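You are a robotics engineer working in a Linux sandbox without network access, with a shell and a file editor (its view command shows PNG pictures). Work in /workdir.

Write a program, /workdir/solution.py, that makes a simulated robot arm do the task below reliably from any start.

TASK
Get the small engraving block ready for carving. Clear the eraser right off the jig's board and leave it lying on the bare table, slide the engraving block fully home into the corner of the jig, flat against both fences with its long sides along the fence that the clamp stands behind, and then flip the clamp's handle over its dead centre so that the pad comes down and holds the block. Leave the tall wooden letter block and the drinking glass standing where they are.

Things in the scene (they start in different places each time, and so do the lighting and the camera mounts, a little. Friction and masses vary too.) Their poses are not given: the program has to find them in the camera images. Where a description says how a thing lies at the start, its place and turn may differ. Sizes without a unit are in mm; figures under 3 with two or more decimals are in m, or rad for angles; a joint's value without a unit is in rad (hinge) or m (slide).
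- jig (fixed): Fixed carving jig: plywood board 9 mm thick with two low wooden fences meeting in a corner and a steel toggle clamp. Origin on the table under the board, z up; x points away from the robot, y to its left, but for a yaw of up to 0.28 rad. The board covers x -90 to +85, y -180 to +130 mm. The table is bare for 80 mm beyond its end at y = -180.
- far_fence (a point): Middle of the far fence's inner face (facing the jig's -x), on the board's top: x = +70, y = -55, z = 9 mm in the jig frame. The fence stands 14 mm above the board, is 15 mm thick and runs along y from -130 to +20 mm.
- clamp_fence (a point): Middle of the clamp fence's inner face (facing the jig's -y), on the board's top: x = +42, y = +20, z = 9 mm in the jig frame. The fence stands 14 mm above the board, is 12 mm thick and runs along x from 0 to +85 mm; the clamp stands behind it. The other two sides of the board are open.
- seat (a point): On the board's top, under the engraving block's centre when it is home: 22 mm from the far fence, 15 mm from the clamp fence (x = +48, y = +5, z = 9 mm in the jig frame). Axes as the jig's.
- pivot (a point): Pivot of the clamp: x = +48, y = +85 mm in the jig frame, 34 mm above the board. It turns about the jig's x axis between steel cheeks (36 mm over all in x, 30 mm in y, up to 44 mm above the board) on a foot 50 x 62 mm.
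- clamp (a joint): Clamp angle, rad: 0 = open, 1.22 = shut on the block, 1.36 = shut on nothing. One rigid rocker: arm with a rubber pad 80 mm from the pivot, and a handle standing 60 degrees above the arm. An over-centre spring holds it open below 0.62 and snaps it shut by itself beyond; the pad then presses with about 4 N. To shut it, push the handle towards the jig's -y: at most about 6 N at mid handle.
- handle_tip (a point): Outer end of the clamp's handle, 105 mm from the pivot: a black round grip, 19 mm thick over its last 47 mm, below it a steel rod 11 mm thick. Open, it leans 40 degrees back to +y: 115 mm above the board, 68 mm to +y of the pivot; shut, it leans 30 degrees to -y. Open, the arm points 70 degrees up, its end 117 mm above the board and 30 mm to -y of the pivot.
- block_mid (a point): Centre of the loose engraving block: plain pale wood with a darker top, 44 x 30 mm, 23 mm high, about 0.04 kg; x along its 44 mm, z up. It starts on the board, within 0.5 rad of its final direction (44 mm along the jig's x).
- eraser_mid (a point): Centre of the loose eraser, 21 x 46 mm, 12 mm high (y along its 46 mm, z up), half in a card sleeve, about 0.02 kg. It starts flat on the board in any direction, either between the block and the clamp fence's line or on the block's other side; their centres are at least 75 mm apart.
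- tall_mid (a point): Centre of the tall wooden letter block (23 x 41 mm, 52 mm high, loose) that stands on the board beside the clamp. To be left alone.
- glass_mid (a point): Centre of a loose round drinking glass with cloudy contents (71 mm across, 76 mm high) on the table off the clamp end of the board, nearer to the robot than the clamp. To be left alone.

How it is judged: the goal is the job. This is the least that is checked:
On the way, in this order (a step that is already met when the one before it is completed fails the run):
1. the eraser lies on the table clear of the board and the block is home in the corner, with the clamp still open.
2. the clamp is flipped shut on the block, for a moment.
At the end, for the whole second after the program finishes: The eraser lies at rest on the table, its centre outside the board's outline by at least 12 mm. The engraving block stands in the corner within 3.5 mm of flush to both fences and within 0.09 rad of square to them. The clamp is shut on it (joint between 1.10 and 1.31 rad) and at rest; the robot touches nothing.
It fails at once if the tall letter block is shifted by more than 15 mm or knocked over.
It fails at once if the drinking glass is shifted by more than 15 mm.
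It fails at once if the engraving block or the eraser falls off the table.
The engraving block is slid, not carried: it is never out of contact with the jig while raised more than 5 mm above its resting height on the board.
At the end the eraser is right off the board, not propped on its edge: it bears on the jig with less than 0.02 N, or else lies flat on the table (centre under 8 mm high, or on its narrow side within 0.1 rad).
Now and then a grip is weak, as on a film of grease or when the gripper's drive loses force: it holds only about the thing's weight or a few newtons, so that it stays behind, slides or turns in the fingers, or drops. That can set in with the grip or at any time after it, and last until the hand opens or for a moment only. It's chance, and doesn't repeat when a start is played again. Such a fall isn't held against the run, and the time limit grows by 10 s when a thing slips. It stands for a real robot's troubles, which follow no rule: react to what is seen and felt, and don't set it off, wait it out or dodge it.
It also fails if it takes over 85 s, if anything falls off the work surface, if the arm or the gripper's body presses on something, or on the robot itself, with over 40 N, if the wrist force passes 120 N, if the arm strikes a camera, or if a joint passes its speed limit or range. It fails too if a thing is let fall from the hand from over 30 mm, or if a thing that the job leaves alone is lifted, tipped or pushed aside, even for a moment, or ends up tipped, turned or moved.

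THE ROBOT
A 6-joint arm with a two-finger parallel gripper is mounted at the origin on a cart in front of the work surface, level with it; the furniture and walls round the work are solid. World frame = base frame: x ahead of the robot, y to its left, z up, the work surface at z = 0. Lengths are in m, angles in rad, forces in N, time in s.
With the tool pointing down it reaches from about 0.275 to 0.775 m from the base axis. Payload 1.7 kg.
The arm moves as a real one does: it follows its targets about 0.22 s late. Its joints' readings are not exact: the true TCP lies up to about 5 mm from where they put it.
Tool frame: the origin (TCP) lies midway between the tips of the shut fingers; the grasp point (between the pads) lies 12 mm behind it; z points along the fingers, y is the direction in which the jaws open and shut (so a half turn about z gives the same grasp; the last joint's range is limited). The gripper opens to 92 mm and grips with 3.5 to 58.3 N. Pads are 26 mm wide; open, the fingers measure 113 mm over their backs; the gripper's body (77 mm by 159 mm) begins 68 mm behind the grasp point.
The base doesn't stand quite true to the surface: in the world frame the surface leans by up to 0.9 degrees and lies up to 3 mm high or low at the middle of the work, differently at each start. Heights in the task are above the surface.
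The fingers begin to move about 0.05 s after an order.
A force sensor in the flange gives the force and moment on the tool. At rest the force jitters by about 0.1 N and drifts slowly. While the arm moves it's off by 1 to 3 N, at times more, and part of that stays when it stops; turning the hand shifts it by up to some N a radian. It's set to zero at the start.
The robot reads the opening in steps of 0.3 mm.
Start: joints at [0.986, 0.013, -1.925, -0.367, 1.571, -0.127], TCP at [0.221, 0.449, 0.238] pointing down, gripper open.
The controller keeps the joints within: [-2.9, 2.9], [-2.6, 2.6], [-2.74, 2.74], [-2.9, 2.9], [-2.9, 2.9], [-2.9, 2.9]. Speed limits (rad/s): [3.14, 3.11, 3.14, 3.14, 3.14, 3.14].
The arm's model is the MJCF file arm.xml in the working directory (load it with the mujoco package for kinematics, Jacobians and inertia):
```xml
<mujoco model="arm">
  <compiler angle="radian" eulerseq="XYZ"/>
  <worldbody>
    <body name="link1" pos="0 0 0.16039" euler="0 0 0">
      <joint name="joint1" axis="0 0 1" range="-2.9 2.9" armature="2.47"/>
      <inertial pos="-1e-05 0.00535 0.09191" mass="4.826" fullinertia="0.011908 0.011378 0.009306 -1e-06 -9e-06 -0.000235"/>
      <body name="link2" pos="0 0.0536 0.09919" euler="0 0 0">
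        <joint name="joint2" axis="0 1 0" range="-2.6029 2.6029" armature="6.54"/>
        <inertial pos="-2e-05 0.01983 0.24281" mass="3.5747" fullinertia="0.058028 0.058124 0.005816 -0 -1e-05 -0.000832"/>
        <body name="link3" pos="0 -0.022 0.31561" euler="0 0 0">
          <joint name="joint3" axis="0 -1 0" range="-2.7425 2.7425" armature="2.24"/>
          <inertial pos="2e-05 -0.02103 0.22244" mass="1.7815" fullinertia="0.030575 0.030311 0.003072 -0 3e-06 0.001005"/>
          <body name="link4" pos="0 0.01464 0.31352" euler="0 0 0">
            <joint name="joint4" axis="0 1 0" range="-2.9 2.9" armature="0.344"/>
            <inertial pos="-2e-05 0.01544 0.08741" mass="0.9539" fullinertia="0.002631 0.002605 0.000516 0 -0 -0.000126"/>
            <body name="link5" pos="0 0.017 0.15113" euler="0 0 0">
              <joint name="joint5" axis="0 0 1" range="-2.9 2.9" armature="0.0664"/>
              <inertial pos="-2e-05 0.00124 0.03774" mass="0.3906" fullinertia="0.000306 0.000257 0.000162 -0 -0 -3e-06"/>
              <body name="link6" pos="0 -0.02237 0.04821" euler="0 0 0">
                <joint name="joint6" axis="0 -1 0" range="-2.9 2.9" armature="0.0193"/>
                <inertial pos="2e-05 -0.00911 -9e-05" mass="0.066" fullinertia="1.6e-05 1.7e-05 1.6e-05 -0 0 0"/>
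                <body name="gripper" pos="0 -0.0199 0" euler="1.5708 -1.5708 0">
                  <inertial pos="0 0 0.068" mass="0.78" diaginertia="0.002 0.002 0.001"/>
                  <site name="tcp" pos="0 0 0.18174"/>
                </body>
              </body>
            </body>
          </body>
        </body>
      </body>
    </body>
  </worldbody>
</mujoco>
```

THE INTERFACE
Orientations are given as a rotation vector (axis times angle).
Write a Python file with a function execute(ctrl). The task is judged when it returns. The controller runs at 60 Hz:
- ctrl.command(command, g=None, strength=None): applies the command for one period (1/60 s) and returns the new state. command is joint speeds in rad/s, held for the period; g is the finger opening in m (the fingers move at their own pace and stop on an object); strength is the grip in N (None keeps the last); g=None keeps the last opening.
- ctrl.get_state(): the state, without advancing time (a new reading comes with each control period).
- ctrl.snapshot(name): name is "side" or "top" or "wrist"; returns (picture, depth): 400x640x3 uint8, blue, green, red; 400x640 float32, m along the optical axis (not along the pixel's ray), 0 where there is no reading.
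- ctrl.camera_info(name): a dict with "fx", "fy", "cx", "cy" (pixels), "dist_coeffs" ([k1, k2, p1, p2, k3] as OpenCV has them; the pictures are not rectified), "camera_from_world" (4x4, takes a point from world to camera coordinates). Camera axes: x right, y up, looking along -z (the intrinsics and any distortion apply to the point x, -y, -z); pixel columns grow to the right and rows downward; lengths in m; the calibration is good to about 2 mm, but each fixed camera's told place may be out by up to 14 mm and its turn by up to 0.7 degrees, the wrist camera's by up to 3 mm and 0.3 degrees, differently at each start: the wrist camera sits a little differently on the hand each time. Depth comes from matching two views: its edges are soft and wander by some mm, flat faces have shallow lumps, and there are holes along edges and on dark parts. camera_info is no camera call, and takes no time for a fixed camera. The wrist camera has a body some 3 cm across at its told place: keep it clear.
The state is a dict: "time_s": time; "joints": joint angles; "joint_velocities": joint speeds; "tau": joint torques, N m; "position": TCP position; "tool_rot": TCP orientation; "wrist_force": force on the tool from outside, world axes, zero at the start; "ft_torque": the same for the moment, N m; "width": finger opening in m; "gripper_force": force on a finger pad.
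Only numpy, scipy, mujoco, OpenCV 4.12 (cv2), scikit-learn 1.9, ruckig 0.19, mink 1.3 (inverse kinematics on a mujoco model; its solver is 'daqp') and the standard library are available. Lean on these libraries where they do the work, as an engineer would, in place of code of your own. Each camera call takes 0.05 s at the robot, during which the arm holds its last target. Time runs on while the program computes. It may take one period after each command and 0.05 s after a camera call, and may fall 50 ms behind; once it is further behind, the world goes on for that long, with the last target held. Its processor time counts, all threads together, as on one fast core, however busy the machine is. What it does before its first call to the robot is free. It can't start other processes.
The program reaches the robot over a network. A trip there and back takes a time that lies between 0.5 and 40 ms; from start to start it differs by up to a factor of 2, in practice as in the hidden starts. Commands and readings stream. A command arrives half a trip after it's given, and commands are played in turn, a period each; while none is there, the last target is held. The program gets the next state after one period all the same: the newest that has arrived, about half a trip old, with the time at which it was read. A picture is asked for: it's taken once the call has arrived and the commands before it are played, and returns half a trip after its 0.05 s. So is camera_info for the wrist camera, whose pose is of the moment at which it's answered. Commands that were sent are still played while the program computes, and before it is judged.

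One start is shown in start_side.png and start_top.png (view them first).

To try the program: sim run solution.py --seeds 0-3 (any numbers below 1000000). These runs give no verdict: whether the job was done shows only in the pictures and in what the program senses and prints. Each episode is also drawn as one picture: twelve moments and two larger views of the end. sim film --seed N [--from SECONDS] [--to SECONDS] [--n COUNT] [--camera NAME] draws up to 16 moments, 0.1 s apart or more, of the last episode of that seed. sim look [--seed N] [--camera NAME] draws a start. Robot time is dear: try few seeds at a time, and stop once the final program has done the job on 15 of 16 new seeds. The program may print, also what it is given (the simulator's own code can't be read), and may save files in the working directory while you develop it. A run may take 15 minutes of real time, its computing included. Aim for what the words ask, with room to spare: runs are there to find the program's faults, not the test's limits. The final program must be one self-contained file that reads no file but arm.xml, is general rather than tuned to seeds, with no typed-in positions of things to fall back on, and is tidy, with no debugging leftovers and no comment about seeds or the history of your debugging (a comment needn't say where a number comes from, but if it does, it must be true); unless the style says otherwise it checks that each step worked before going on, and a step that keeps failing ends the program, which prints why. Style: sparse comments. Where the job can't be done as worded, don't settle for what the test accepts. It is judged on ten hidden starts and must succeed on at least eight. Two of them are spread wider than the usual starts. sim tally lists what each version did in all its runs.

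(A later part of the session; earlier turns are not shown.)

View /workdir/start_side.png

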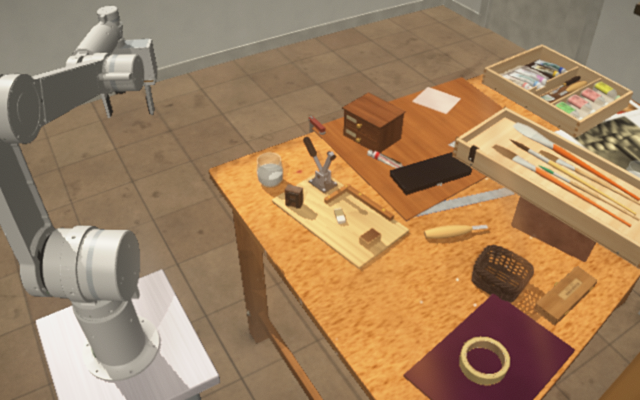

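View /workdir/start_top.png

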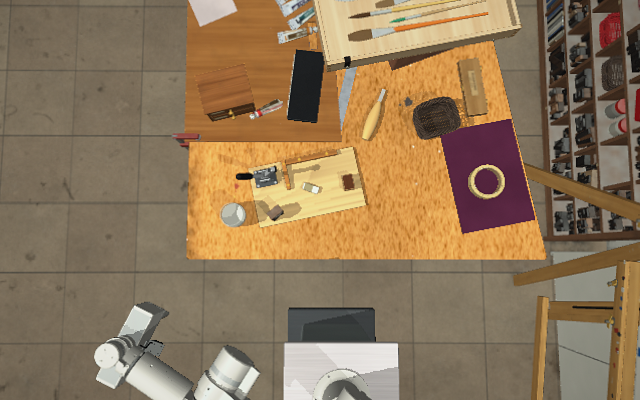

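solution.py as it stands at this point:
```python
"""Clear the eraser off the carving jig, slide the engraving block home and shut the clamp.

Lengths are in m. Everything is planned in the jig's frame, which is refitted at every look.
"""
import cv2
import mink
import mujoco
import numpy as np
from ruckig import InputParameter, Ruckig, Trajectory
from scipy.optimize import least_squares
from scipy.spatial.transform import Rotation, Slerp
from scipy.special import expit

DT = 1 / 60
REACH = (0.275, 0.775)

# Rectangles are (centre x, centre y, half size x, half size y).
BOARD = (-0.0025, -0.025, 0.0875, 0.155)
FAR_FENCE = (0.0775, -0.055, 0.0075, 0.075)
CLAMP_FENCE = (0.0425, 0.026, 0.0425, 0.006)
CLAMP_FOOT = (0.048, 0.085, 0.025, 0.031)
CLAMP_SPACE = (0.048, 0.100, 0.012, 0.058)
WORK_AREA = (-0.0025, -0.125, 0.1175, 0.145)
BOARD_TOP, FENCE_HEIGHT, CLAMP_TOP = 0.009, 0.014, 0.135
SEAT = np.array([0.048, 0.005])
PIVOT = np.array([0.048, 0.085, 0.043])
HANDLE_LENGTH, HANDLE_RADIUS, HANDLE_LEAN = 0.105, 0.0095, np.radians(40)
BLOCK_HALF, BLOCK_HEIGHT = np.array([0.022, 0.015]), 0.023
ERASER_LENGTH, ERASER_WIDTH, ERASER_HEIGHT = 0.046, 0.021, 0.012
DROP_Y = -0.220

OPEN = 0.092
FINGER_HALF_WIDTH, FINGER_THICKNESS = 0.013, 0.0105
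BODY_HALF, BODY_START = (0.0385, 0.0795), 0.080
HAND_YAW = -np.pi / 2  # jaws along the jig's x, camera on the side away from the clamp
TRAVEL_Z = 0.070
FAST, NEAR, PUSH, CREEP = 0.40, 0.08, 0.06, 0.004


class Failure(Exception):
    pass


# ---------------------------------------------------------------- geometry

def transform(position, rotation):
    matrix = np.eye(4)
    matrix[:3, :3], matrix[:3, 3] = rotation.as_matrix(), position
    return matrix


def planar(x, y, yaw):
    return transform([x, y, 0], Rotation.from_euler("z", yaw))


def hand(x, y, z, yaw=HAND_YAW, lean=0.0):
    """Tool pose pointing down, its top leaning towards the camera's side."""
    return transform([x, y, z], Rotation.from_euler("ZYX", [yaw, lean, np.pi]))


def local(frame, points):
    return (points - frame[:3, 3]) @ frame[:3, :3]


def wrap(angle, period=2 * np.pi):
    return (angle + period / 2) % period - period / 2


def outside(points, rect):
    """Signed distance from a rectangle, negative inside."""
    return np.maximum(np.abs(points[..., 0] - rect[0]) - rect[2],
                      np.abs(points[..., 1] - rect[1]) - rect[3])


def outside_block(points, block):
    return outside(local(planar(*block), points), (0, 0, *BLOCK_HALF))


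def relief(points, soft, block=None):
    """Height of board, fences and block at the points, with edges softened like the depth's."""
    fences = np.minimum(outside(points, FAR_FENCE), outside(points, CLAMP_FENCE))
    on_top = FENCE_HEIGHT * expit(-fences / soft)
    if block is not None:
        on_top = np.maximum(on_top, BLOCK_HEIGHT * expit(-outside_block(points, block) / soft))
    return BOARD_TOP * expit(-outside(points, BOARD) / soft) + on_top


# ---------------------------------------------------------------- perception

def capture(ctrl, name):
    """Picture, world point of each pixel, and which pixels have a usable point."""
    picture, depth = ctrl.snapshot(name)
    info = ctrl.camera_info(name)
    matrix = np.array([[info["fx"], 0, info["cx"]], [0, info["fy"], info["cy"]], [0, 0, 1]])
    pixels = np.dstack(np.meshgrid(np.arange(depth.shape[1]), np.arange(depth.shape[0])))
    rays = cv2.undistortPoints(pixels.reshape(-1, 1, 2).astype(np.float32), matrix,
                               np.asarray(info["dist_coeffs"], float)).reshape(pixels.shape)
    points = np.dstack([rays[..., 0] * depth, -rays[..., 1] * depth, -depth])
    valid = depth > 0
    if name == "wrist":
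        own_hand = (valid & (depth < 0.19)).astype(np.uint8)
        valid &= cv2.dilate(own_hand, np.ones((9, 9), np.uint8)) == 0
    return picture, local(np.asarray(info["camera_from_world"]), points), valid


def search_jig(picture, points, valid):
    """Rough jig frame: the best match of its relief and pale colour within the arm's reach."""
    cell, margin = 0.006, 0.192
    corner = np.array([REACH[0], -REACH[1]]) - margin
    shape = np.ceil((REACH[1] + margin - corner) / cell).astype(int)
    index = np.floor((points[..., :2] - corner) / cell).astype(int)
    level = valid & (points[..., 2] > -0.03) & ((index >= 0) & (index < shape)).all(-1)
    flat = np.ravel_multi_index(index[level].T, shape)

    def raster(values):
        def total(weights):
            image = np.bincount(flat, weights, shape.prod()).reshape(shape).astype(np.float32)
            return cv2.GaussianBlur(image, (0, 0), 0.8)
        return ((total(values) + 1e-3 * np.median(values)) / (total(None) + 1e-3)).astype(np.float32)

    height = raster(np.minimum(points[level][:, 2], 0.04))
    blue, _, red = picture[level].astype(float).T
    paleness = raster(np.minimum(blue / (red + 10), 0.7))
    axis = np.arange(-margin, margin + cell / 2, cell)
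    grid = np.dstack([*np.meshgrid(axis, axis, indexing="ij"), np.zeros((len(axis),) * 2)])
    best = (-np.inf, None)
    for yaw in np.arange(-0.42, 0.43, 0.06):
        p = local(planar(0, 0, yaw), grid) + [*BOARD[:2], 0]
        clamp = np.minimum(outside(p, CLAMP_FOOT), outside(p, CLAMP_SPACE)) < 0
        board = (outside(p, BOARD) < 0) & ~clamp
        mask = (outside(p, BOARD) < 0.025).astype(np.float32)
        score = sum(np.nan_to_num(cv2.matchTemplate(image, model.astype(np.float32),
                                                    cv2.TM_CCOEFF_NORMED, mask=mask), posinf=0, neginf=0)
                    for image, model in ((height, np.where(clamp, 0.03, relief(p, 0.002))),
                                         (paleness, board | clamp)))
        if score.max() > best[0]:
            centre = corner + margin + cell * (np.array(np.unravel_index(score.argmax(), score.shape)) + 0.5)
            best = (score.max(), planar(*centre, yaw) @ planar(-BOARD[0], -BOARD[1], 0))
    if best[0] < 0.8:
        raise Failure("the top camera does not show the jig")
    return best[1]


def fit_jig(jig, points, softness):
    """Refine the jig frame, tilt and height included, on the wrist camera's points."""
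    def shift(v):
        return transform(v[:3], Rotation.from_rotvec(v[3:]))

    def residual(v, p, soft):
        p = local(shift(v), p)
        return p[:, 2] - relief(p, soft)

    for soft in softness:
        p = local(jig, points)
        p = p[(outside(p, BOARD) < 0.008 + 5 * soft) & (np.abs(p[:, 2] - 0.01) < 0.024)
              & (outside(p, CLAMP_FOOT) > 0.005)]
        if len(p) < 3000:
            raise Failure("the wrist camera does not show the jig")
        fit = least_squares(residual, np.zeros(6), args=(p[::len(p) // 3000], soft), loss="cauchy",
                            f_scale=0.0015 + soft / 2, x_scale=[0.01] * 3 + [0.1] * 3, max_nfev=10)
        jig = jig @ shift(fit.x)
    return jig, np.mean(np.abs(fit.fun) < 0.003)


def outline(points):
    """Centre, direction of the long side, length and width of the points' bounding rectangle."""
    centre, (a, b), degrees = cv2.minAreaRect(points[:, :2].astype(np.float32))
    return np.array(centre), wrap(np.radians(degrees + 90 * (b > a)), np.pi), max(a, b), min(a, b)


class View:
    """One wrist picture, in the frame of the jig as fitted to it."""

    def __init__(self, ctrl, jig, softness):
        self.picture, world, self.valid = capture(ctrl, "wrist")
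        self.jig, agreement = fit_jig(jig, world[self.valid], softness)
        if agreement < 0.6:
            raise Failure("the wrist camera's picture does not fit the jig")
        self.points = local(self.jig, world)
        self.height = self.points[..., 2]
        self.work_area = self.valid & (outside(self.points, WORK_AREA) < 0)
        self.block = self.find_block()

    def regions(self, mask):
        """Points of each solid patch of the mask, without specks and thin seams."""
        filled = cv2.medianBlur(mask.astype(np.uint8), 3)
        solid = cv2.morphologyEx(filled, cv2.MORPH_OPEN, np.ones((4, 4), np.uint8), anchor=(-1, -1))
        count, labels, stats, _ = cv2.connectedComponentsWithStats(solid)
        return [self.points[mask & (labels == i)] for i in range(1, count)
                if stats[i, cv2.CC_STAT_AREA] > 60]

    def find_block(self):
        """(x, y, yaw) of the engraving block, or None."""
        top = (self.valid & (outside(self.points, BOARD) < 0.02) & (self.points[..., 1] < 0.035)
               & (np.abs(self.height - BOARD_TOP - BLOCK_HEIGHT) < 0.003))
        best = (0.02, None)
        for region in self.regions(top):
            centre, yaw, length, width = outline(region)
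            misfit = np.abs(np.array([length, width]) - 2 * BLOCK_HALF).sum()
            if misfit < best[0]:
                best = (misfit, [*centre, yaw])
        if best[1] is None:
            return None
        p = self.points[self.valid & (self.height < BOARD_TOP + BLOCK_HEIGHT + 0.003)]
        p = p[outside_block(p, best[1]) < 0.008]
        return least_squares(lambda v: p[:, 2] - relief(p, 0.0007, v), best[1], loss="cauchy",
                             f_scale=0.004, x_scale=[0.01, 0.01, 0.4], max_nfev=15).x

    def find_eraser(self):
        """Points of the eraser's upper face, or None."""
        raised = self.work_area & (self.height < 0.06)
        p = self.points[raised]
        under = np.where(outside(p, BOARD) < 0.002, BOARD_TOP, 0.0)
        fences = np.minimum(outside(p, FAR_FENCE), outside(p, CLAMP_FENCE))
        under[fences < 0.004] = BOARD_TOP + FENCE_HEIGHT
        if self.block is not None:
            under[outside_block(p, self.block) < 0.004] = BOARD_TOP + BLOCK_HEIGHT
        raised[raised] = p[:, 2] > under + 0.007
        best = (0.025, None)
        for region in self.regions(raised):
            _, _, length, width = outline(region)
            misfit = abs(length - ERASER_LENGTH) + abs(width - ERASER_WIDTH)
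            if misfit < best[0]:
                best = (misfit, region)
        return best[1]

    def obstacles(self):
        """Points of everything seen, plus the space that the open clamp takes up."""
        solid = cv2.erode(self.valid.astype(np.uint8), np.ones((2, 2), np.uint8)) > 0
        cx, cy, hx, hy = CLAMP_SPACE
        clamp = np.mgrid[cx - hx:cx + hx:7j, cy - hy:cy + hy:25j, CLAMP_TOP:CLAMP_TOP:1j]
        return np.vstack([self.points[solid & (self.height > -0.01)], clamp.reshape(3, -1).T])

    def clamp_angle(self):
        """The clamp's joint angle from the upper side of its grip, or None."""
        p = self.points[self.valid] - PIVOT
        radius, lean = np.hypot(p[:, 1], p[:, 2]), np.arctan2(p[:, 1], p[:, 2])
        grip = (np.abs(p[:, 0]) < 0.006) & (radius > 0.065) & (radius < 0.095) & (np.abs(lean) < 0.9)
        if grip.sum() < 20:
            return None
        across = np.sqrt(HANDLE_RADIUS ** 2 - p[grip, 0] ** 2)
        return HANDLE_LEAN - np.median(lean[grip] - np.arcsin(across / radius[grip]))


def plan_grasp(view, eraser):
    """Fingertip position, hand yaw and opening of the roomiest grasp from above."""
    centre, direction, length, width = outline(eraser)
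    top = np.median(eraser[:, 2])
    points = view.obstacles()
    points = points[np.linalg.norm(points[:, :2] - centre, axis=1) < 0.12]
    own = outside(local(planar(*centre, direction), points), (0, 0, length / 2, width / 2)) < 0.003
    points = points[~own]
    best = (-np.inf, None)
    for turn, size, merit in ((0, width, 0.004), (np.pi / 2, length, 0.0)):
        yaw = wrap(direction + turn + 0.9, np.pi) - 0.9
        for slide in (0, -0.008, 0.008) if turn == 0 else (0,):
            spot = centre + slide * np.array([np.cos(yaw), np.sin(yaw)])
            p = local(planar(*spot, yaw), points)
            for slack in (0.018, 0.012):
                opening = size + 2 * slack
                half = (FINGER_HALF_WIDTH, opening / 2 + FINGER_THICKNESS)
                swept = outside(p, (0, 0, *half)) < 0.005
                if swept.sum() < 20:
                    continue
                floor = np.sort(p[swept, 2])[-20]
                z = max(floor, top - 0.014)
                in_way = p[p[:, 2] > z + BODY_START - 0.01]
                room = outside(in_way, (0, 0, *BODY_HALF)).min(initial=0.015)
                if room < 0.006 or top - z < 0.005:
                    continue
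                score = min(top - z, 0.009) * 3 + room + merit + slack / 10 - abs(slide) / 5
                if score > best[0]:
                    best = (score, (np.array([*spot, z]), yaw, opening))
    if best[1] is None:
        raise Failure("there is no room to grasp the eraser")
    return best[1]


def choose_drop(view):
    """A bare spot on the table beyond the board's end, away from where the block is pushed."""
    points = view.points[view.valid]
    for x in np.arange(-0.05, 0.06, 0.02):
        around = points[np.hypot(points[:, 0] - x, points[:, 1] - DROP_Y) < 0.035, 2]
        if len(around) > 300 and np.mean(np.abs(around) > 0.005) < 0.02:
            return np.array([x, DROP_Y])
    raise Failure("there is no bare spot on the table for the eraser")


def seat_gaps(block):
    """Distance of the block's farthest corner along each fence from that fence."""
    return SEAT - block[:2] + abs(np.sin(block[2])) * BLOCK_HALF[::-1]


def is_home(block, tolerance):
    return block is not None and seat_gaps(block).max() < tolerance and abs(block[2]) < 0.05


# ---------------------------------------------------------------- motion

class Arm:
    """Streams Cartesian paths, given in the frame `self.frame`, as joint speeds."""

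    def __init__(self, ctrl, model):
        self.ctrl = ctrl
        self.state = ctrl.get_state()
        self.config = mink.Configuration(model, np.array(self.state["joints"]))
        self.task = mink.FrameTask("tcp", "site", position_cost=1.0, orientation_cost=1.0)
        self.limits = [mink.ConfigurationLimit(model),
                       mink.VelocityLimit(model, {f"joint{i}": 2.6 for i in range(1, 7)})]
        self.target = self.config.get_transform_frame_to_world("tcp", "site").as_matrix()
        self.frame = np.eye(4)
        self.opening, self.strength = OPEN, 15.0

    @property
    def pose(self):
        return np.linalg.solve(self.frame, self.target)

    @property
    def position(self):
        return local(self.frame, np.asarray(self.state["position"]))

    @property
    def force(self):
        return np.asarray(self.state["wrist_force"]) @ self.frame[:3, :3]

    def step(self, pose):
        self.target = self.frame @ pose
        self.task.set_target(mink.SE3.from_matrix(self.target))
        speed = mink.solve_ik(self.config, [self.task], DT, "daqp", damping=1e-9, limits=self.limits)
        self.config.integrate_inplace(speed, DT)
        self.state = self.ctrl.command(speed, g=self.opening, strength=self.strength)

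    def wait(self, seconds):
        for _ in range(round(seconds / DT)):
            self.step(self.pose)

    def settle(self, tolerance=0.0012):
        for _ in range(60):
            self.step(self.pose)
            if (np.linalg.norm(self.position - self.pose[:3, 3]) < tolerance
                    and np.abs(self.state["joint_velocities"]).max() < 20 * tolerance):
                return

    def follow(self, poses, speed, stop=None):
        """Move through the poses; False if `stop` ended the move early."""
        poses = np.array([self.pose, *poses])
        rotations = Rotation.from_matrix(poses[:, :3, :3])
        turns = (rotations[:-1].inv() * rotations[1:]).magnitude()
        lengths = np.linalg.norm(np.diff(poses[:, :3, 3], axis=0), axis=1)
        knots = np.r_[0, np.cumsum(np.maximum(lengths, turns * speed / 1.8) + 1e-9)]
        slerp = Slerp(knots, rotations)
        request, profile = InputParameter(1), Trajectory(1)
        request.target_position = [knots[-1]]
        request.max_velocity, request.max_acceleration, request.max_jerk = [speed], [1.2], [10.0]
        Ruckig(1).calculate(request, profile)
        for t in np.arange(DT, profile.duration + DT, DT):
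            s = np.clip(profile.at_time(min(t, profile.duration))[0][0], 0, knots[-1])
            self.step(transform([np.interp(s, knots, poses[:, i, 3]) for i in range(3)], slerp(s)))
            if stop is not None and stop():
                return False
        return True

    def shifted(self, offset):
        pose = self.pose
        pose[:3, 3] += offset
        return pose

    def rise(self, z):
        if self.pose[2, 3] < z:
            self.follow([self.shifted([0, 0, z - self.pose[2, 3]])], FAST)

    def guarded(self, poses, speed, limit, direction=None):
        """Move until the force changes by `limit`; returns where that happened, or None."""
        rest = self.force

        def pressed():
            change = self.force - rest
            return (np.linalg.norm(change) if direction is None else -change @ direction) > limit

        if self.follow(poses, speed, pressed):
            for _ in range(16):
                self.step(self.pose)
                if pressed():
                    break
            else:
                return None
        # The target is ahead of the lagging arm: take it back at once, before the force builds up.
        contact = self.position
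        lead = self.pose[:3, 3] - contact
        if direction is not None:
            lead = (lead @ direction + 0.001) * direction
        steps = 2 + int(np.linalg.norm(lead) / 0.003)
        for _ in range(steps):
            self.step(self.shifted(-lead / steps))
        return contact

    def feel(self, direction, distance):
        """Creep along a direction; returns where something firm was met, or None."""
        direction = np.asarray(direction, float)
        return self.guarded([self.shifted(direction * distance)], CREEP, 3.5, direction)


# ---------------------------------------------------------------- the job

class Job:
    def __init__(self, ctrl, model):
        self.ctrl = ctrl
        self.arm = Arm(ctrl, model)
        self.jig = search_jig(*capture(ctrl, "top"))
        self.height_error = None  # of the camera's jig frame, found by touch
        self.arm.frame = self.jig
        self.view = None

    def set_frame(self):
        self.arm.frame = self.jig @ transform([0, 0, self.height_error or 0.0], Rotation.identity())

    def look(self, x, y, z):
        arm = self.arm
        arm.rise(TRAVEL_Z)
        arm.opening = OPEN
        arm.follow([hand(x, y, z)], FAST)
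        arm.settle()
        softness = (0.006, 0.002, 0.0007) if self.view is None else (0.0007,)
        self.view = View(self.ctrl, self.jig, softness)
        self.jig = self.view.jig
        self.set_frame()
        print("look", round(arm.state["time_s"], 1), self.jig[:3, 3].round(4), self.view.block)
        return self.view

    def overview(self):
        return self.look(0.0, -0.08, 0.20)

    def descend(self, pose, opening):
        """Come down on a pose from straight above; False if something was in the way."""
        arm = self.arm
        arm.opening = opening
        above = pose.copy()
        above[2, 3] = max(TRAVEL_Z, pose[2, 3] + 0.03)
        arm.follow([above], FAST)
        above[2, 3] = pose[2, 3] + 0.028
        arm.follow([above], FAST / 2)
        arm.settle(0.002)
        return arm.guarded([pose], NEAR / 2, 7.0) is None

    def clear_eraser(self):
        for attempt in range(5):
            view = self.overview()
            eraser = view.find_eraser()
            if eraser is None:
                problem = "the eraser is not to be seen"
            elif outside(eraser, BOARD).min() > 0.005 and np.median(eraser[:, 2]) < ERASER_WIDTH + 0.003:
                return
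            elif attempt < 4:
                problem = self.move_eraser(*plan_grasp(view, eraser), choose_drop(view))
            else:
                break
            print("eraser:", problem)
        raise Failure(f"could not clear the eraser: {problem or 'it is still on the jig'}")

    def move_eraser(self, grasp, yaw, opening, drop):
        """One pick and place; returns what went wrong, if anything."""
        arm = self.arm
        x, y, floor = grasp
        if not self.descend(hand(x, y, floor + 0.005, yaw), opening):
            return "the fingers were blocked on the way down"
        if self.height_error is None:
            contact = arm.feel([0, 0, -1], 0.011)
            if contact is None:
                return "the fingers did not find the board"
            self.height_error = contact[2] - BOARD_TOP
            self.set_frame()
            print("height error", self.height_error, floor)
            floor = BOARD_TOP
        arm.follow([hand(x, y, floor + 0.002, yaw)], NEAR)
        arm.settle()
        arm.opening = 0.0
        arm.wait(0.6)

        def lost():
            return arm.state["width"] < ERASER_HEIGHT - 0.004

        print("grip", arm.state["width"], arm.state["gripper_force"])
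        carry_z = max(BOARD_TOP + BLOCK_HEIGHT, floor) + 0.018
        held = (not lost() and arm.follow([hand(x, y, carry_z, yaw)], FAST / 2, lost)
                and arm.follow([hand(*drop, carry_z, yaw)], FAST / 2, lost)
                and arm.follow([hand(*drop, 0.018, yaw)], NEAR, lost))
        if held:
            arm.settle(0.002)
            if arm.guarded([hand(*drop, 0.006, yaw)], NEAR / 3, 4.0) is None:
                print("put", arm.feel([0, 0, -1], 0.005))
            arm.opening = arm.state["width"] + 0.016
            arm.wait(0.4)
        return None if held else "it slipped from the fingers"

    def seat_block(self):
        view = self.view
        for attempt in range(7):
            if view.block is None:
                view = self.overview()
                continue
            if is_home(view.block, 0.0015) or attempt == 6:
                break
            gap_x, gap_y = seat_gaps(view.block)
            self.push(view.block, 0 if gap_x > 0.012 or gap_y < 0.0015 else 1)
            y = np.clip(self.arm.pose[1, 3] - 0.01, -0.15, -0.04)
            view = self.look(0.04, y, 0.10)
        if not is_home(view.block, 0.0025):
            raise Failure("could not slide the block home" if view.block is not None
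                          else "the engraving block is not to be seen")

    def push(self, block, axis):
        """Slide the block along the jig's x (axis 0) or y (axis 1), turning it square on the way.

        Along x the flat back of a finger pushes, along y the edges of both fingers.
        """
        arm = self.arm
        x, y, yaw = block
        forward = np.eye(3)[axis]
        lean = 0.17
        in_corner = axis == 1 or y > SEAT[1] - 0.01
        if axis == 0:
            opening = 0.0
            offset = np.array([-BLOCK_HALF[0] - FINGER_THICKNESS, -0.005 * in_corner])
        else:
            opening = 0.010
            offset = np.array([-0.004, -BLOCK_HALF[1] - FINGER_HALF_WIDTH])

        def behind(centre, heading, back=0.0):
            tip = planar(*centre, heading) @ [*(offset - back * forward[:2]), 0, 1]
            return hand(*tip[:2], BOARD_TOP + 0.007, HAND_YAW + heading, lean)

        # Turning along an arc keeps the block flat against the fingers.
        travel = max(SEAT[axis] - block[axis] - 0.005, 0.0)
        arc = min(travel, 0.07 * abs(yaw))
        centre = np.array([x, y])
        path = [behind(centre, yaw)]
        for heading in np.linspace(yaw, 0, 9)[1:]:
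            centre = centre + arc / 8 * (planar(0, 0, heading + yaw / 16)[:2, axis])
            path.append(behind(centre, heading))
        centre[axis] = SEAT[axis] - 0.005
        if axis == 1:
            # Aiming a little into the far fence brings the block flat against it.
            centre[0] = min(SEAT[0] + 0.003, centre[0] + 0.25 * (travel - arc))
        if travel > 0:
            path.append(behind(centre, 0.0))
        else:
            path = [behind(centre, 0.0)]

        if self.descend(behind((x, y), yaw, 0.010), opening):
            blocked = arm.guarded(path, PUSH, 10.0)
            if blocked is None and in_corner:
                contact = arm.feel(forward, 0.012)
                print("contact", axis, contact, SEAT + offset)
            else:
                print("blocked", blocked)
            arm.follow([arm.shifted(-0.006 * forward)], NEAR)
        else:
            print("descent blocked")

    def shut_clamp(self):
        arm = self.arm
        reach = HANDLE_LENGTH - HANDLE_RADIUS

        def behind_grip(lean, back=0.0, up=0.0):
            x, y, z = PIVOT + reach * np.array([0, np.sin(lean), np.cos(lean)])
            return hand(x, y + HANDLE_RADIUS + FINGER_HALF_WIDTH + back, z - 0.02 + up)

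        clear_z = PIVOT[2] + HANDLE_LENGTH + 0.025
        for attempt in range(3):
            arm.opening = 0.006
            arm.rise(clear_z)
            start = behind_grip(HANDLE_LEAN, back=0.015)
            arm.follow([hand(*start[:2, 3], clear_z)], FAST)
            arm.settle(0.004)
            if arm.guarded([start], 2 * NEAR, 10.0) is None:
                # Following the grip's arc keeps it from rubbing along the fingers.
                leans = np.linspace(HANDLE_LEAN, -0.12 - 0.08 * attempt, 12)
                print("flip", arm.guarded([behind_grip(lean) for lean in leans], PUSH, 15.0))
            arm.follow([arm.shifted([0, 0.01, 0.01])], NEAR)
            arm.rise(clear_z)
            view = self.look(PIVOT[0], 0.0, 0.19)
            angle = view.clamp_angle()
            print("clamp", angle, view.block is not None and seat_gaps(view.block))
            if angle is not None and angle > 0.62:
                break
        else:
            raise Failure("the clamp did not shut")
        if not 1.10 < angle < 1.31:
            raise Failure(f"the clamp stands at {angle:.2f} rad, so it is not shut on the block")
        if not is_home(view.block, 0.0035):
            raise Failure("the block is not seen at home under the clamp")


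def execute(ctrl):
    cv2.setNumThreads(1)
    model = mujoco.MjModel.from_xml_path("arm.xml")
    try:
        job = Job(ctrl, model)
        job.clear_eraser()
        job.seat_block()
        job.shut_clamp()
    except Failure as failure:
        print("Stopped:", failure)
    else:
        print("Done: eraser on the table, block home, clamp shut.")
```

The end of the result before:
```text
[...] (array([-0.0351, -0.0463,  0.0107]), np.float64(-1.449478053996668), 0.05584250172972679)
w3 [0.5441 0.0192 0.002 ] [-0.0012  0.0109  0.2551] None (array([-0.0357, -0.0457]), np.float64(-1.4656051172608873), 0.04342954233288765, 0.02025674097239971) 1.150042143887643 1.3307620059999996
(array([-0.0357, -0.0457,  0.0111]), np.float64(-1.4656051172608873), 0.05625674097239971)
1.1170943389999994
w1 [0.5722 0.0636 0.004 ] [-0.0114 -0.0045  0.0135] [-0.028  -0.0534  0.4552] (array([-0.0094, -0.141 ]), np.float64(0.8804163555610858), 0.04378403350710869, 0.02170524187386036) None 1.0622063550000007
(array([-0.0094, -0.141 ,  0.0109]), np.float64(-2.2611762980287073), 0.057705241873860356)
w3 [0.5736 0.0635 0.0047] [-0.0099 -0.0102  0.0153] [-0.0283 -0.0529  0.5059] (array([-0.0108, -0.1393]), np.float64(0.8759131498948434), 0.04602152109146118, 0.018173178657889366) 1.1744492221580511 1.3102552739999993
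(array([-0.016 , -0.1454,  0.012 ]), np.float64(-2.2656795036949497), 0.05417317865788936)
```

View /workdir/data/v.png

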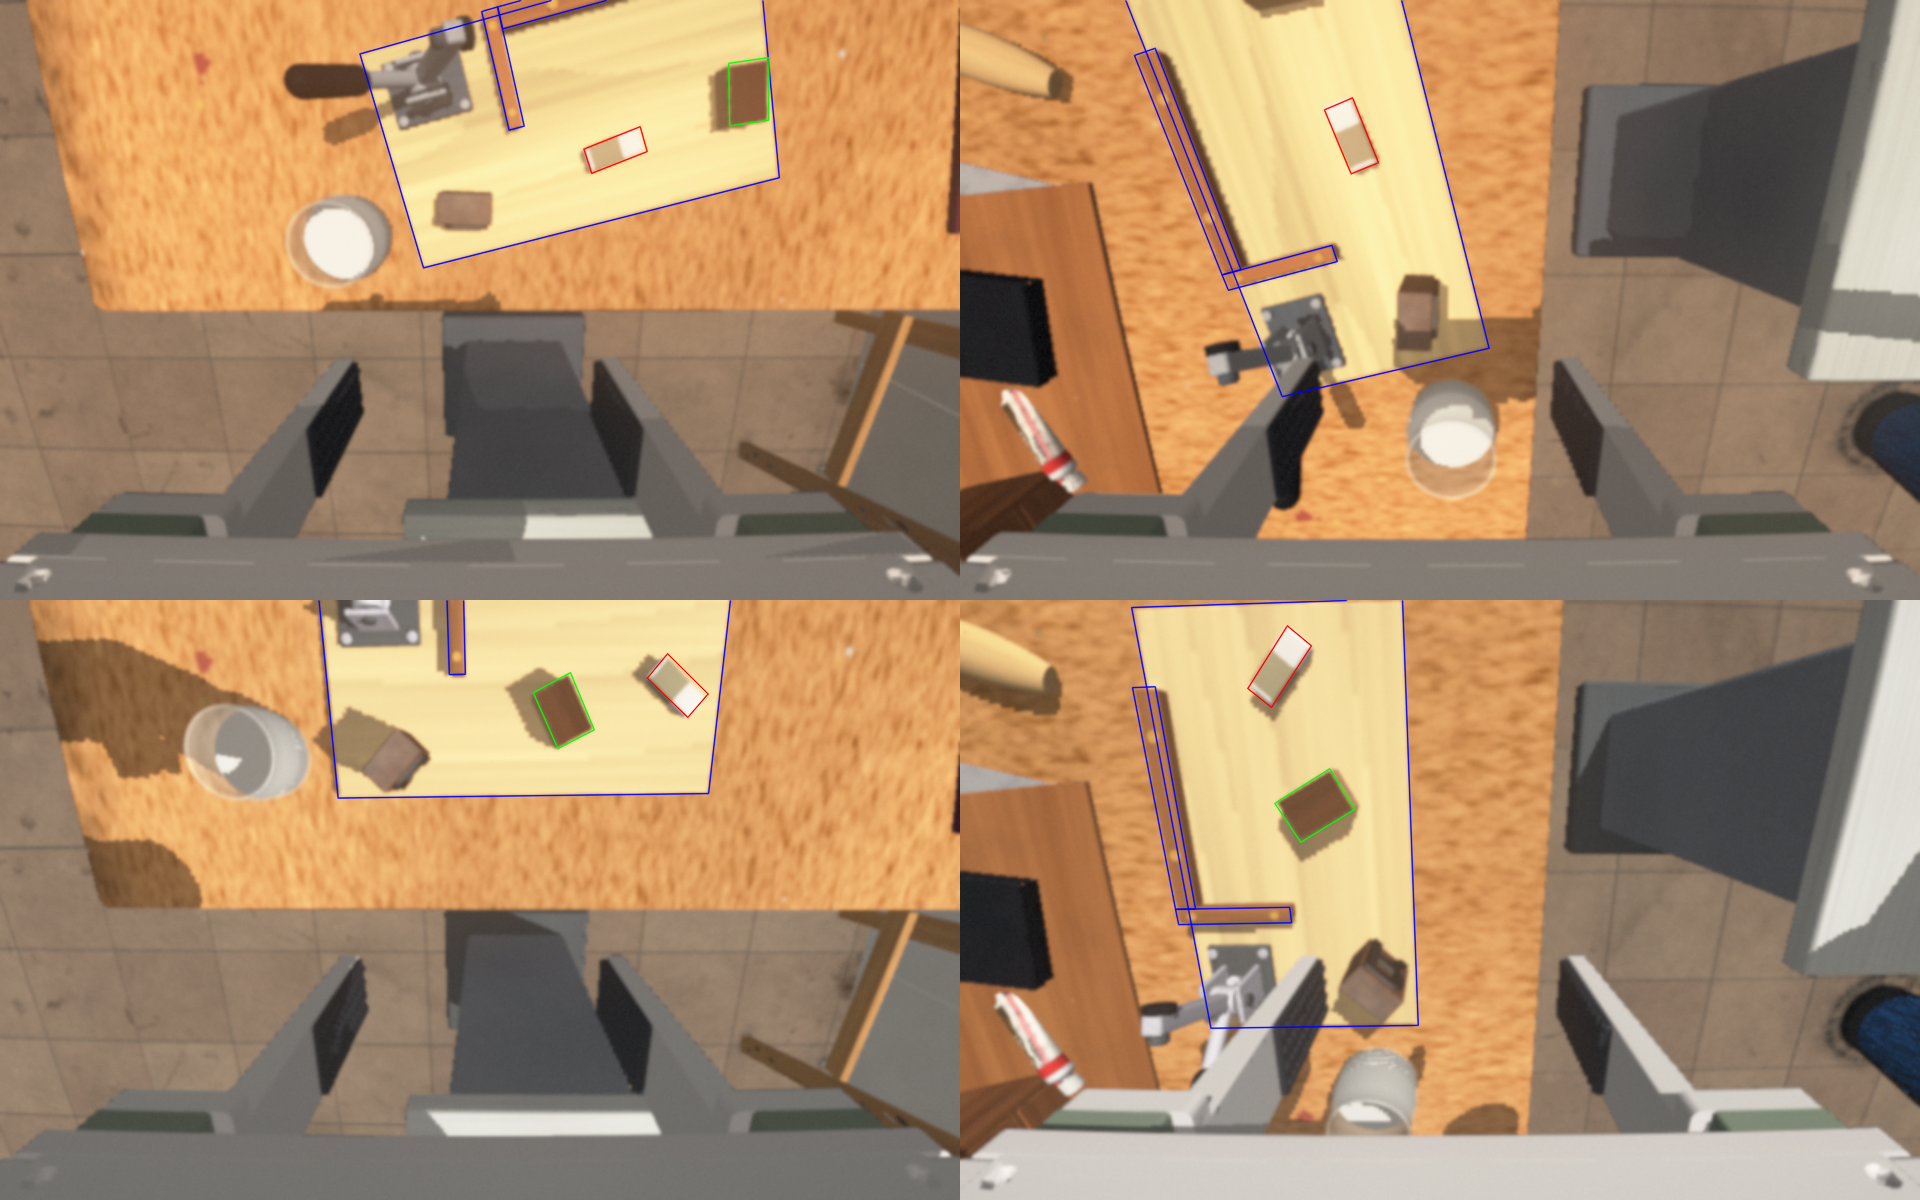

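```bash
cd /workdir; python - <<'E'
s=open('solution.py').read()
s=s.replace('''        """The clamp's joint angle from the upper side of its grip, or None."""
        p = self.points[self.valid] - PIVOT
        radius, lean = np.hypot(p[:, 1], p[:, 2]), np.arctan2(p[:, 1], p[:, 2])
        grip = (np.abs(p[:, 0]) < 0.006) & (radius > 0.065) & (radius < 0.095) & (np.abs(lean) < 0.9)
        if grip.sum() < 20:
            return None
''','''        """The clamp's joint angle, read off its grip; None unless its arm is seen down."""
        p = self.points[self.valid] - PIVOT
        p = p[np.abs(p[:, 0]) < 0.006]
        radius, lean = np.hypot(p[:, 1], p[:, 2]), np.arctan2(p[:, 1], p[:, 2])
        lowered_arm = (radius > 0.06) & (radius < 0.09) & (p[:, 1] < 0) & (np.abs(p[:, 2] - 0.01) < 0.015)
        grip = (radius > 0.065) & (radius < 0.095) & (np.abs(lean) < 0.9)
        if lowered_arm.sum() < 30 or grip.sum() < 20:
            return None
''').replace("angle is not None and angle > 0.62","angle is not None")
open('solution.py','w').write(s)
E
env | grep -i thread; OMP_NUM_THREADS=1 OPENBLAS_NUM_THREADS=1 python -m cProfile -s cumtime dev/t_w.py | grep -E "solution.py|^w[13]|^[0-9]\.|undist|matchT" | head -40
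```

```text
1.331620009
w1 [0.5401 0.0193 0.0016] [-0.0013  0.0144  0.2519] [-0.0182 -0.1484 -0.1025] (array([-0.0351, -0.0463]), np.float64(-1.449478053996668), 0.046352971345186234, 0.01984250172972679) None 0.4885911110000003
w3 [0.5441 0.0192 0.002 ] [-0.0012  0.0109  0.2551] None (array([-0.0357, -0.0457]), np.float64(-1.4656051172608873), 0.04342954233288765, 0.02025674097239971) None 0.24857802399999995
1.0381724019999998
w1 [0.5722 0.0636 0.004 ] [-0.0114 -0.0045  0.0135] [-0.028  -0.0534  0.4552] (array([-0.0094, -0.141 ]), np.float64(0.8804163555610858), 0.04378403350710869, 0.02170524187386036) None 0.3581037079999998
w3 [0.5736 0.0635 0.0047] [-0.0099 -0.0102  0.0153] [-0.0283 -0.0529  0.5059] (array([-0.0108, -0.1393]), np.float64(0.8759131498948434), 0.04602152109146118, 0.018173178657889366) None 0.2264341940000003
        2    0.046    0.023    2.042    1.021 solution.py:106(search_jig)
       90    0.003    0.000    1.942    0.022 solution.py:132(<genexpr>)
       60    1.920    0.032    1.920    0.032 {matchTemplate}
        2    0.000    0.000    1.432    0.716 solution.py:1(<module>)
        4    0.026    0.006    1.261    0.315 solution.py:174(__init__)
      919    0.853    0.001    0.853    0.001 solution.py:61(local)
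        4    0.028    0.007    0.823    0.206 solution.py:144(fit_jig)
        6    0.014    0.002    0.498    0.083 solution.py:90(capture)
        4    0.027    0.007    0.236    0.059 solution.py:192(find_block)
      733    0.006    0.000    0.225    0.000 solution.py:149(residual)
      871    0.087    0.000    0.162    0.000 solution.py:79(relief)
     2959    0.151    0.000    0.151    0.000 solution.py:69(outside)
      114    0.002    0.000    0.142    0.001 solution.py:75(outside_block)
        6    0.135    0.022    0.135    0.022 {undistortPoints}
        4    0.024    0.006    0.077    0.019 solution.py:247(plan_grasp)
      108    0.001    0.000    0.037    0.000 solution.py:206(<lambda>)
        4    0.036    0.009    0.036    0.009 solution.py:234(clamp_angle)
      745    0.018    0.000    0.033    0.000 solution.py:146(shift)
        4    0.012    0.003    0.032    0.008 solution.py:209(find_eraser)
      213    0.012    0.000    0.022    0.000 solution.py:52(planar)
      958    0.011    0.000    0.022    0.000 solution.py:46(transform)
        4    0.018    0.004    0.021    0.005 solution.py:227(obstacles)
        8    0.007    0.001    0.020    0.002 solution.py:184(regions)
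        4    0.001    0.000    0.015    0.004 solution.py:115(raster)
        8    0.002    0.000    0.006    0.001 solution.py:116(total)
       20    0.001    0.000    0.004    0.000 solution.py:165(outline)
        1    0.000    0.000    0.000    0.000 solution.py:17(Solution)
       28    0.000    0.000    0.000    0.000 solution.py:65(wrap)
        1    0.000    0.000    0.000    0.000 solution.py:407(Job)
        1    0.000    0.000    0.000    0.000 solution.py:171(View)
        1    0.000    0.000    0.000    0.000 solution.py:302(Arm)
        1    0.000    0.000    0.000    0.000 solution.py:40(Failure)
```

```bash
cd /workdir; cat > dev/wrap_tail.py <<'E'

import pickle as _pk, os as _os
_execute = execute
class _Rec:
    def __init__(s,c): s.c=c; s.log=[]; s.snaps=[]
    def command(s,v,g=None,strength=None):
        st=s.c.command(v,g=g,strength=strength)
        s.log.append(np.r_[st['time_s'],st['position'],st['wrist_force'],st['width'],st['gripper_force'],st['joints'],v]); return st
    def get_state(s): return s.c.get_state()
    def snapshot(s,n): r=s.c.snapshot(n); s.snaps.append([r,None,n,s.c.get_state()['time_s']]); return r
    def camera_info(s,n): r=s.c.camera_info(n); s.snaps[-1][1]=r; return r
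def execute(ctrl):
    r=_Rec(ctrl)
    try: _execute(r)
    finally:
        name='/workdir/data/run_%d.pkl'%int(r.snaps[0][0][0].sum()); print(name)
        _pk.dump(dict(log=np.array(r.log),snaps=r.snaps),open(name,'wb'))
E
cat > dev/go.sh <<'E'
cd /workdir; cat solution.py dev/wrap_tail.py > dev/rec.py; sim run dev/rec.py --seeds $1
E
time sh dev/go.sh 1
```

```text
seed 1: ran (51.32 s, 1.73 s of it while the program computed)
  peaks (forces smoothed over 0.04 s; joint_speed as a share of its limit): {'wrist_N': 18.69, 'joint_speed': 0.3}
  printed:
    look 3.1 [0.5426 0.0184 0.0018] [-0.01916302 -0.1492819  -0.11025817]
    height error -0.0011876164341097766 0.010663084652758118
    grip 0.019656 14.1969895362854
    put None
    eraser: None
    look 16.9 [0.5427 0.0189 0.0022] [-0.01964748 -0.14918735 -0.12350706]
    blocked None
    look 23.2 [0.5428 0.0187 0.0016] [ 0.04537262 -0.14821518 -0.00272396]
    contact 1 [ 0.04737446 -0.02368076  0.01661616] [ 0.044 -0.023]
    look 32.0 [0.5432 0.0184 0.002 ] [0.04803011 0.00472496 0.00647156]
    flip [0.04782006 0.15314231 0.10816938]
    look 38.5 [0.5433 0.0178 0.002 ] [ 0.0486019   0.00477875 -0.00459708]
    clamp None [-0.00053294  0.00032239]
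    flip [0.04786692 0.15293014 0.10823616]
    look 44.2 [0.5436 0.0175 0.0021] [0.0482247  0.00538834 0.00412821]
    clamp None [-0.00016278 -0.00029752]
    flip [0.0478344  0.15407576 0.10753738]
    look 49.8 [0.5436 0.0182 0.002 ] [ 0.04770143  0.00479326 -0.00268123]
    clamp None [0.00033879 0.00026573]
    Stopped: the clamp did not shut
    /workdir/data/run_92633057.pkl
seed 1 drawn, picture: /workdir/pics/film_12_1.png
1 run

real	1m27.564s
user	0m0.047s
sys	0m0.058s
```

View /workdir/pics/film_12_1.png

```bash
cd /workdir; cat > dev/lg.py <<'E'
import pickle,sys,numpy as np
np.set_printoptions(precision=1,suppress=True,linewidth=200)
L=pickle.load(open(sys.argv[1],'rb'))['log'];a,b,k=float(sys.argv[2]),float(sys.argv[3]),int(sys.argv[4])
for r in L[(L[:,0]>a)&(L[:,0]<b)][::k]: print('%.2f'%r[0],r[1:4]*1e3,r[4:7],'%.1f %.1f'%(r[7]*1e3,r[8]))
E
python dev/lg.py data/run_92633057.pkl 34 37.5 3; sim film --seed 1 --from 34.5 --to 37 --n 6 --camera side
```

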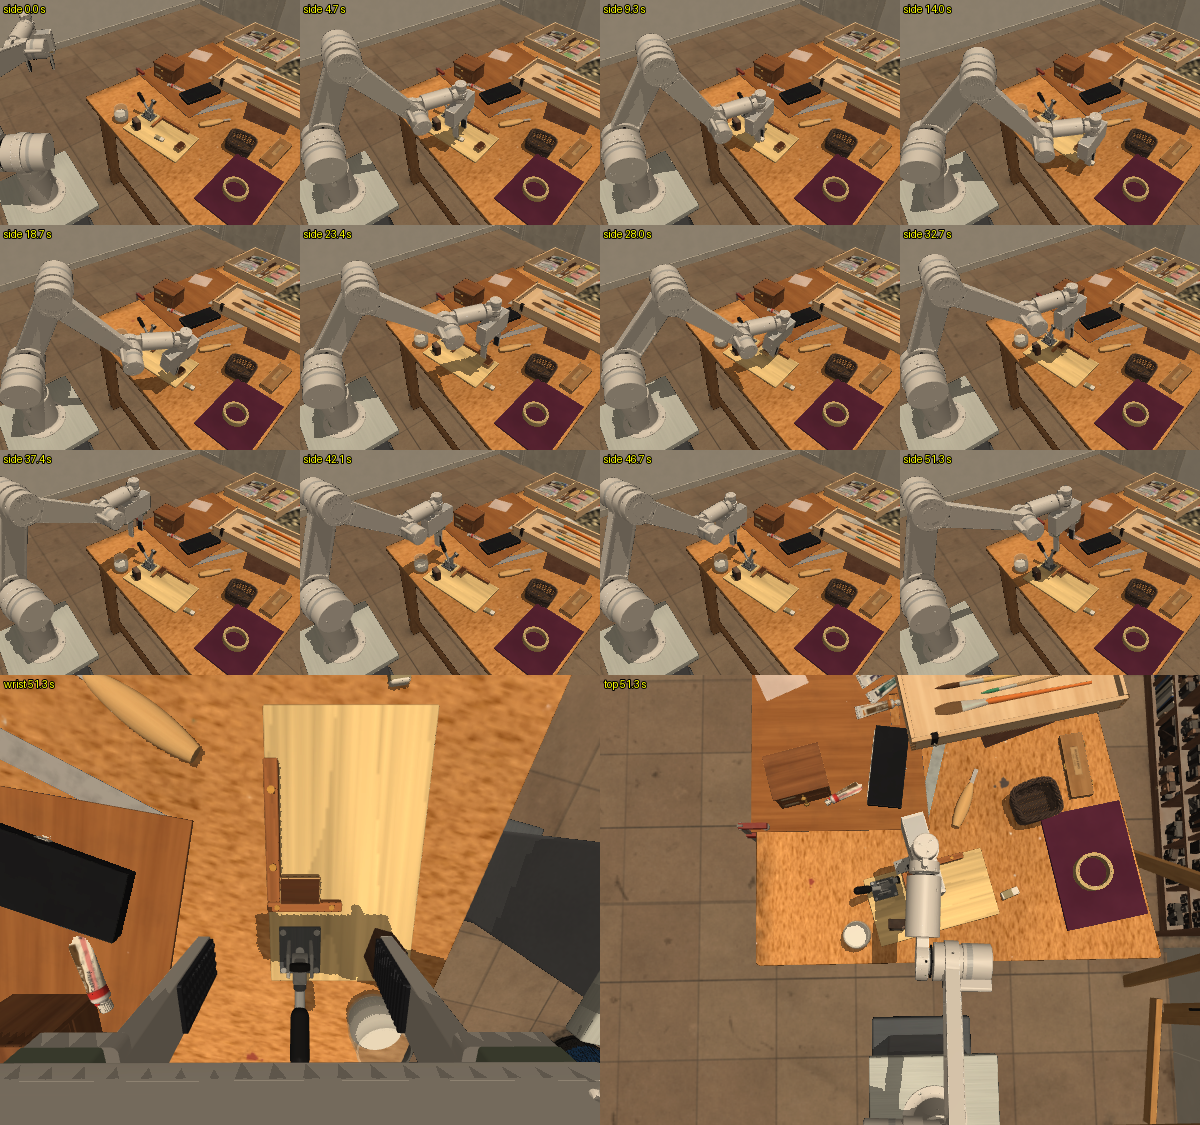

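```text
34.01 [548.2 197.7 175.9] [-8.6  5.4 -0.1] 5.9 0.0
34.06 [547.4 201.8 175.7] [-8.5  5.8  0.6] 5.9 0.0
34.11 [546.9 204.3 175.3] [-9.1  5.8 -0.3] 5.9 0.0
34.16 [546.6 205.8 174.8] [-8.8  5.5  0. ] 5.9 0.0
34.21 [546.3 206.6 174.3] [-8.7  5.3  0.4] 5.9 0.0
34.26 [546.2 207.2 174.1] [-8.6  5.2  0.6] 5.9 0.0
34.31 [546.1 207.6 173.9] [-8.8  5.1  0.4] 5.9 0.0
34.36 [546.  207.8 173.4] [-8.7  5.   0.9] 5.9 0.0
34.41 [546.2 208.2 172.7] [-9.5  5.6  0.3] 5.9 0.0
34.46 [547.2 208.7 171.4] [-8.6  5.5  1.2] 5.9 0.0
34.51 [547.9 209.  168.1] [-7.8  6.1  1.4] 5.9 0.0
34.56 [547.7 209.1 162.3] [-7.8  5.8  1.6] 5.9 0.0
34.61 [547.1 209.  155. ] [-8.8  5.6  1. ] 5.9 0.0
34.66 [546.6 208.9 147.4] [-8.2  5.6  0.6] 5.9 0.0
34.71 [546.5 208.9 139.7] [-9.1  4.3  0.2] 5.9 0.0
34.76 [546.3 208.8 132. ] [-9.2  4.   0.5] 5.9 0.0
34.81 [546.2 208.8 124.3] [-8.8  5.8  0.3] 5.9 0.0
34.86 [545.9 208.7 116.8] [-8.3  4.5 -0.3] 5.9 0.0
34.91 [545.5 208.6 110.1] [-8.1  5.1  0.3] 5.9 0.0
34.96 [545.  208.5 104.8] [-8.7  4.9  0.4] 5.9 0.0
35.01 [544.8 208.4 101.4] [-9.2  4.7  0.3] 5.9 0.0
35.06 [544.9 208.5  99.6] [-8.2  5.7 -0.2] 5.9 0.0
35.11 [545.2 208.5  98.8] [-8.7  5.8  0.7] 5.9 0.0
35.16 [545.5 208.7  98.7] [-8.7  5.5  0.8] 5.9 0.0
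35.21 [545.6 208.8  98.6] [-8.9  5.7  0.6] 5.9 0.0
35.26 [545.6 208.9  98.5] [-8.7  5.8  0.5] 5.9 0.0
35.31 [545.6 209.   98.3] [-8.6  5.8  0.6] 5.9 0.0
35.36 [545.4 209.   98. ] [-8.6  5.8  0.5] 5.9 0.0
35.41 [545.3 208.9  97.7] [-8.3  5.9  0.7] 5.9 0.0
35.46 [545.1 208.7  97.5] [-8.6  6.2  1. ] 5.9 0.0
35.51 [545.3 207.3  97.1] [-8.5  5.6  0.9] 5.9 0.0
35.56 [545.8 205.   96.8] [-8.1  5.9  0.6] 5.9 0.0
35.61 [546.4 202.1  96.4] [-8.6  5.4  0.6] 5.9 0.0
35.66 [547.2 199.1  96. ] [-8.7  5.9  0.2] 5.9 0.0
35.71 [548.1 196.2  96.2] [-8.4  5.2  0.9] 5.9 0.0
35.76 [548.9 193.3  97. ] [-8.4  5.9  0.1] 5.9 0.0
35.81 [549.3 190.9  98.4] [-11.8  11.2   2.3] 5.9 3.3
35.86 [549.6 189.2 100.3] [-12.7  11.4   2. ] 5.9 3.3
35.91 [550.2 187.  102.4] [-13.2  10.9   2.8] 5.9 3.2
35.96 [550.8 184.8 104.2] [-14.3  12.    5.8] 5.9 4.2
36.01 [551.4 182.6 105.8] [-15.8  13.2   6.2] 5.9 4.8
36.06 [552.  180.5 107.4] [-15.5  14.3   8.5] 5.9 5.5
36.11 [552.7 178.2 109. ] [-18.   14.1  10.3] 5.9 6.2
36.16 [553.4 176.  110.5] [-20.1  15.3  12.3] 5.9 6.8
36.21 [553.9 174.2 111.7] [-20.4  12.7  11.7] 6.2 6.4
36.26 [554.  173.8 112. ] [-19.3  12.7   9.8] 6.2 5.4
36.31 [554.  173.8 112. ] [-18.8  11.8   9.1] 6.2 5.3
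36.36 [553.8 174.3 111.9] [-15.4   9.3   3.9] 6.2 3.3
36.41 [553.5 174.8 111.8] [-11.8   6.7  -1. ] 5.9 1.5
36.46 [553.2 175.8 111.9] [-9.   6.6 -0.7] 5.9 0.8
36.51 [552.2 177.6 111.6] [-8.5  6.7 -1.7] 5.9 0.9
36.56 [551.1 179.8 111.4] [-8.3  7.6 -2.5] 5.9 0.9
36.61 [550.4 182.2 112.1] [-9.4  7.3 -1.7] 5.9 0.9
36.66 [550.3 184.3 113.6] [-9.3  7.  -1.5] 5.9 0.9
36.71 [550.3 185.8 115.2] [-9.2  6.9 -1.4] 5.9 1.0
36.76 [550.2 186.8 116.6] [-9.6  7.1 -2. ] 5.9 1.0
36.81 [549.9 187.5 118. ] [-9.8  7.1 -2.7] 5.9 1.0
36.86 [549.6 187.8 120.2] [-9.3  7.3 -2.5] 5.9 0.9
36.91 [549.7 187.8 124.2] [-8.9  4.8 -0.2] 5.9 0.0
36.96 [550.1 187.8 130.3] [-9.   6.2  0.6] 5.9 0.0
37.01 [550.6 187.9 137.8] [-8.8  5.2  0.8] 5.9 0.0
37.06 [551.2 188.  146.1] [-9.8  5.3 -0.3] 5.9 0.0
37.11 [551.8 188.2 154.3] [-8.4  6.3 -0.4] 5.9 0.0
37.16 [552.3 188.3 161.5] [-8.9  6.1  0.6] 5.9 0.0
37.21 [552.7 188.4 167. ] [-8.   5.6  0.5] 6.9 0.0
37.26 [552.7 188.4 170.3] [-9.3  6.2  0.7] 15.0 0.0
37.31 [552.3 188.3 171.8] [-8.1  6.2 -0. ] 26.5 0.0
37.36 [551.6 188.2 172.2] [-8.6  6.1  0.4] 39.3 0.0
37.41 [551.1 187.8 172.3] [-8.3  7.2  0.4] 52.4 0.0
37.46 [551.4 185.4 172.5] [-8.2  7.1  0.7] 65.5 0.0
picture: /workdir/pics/part_1_1.png
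```

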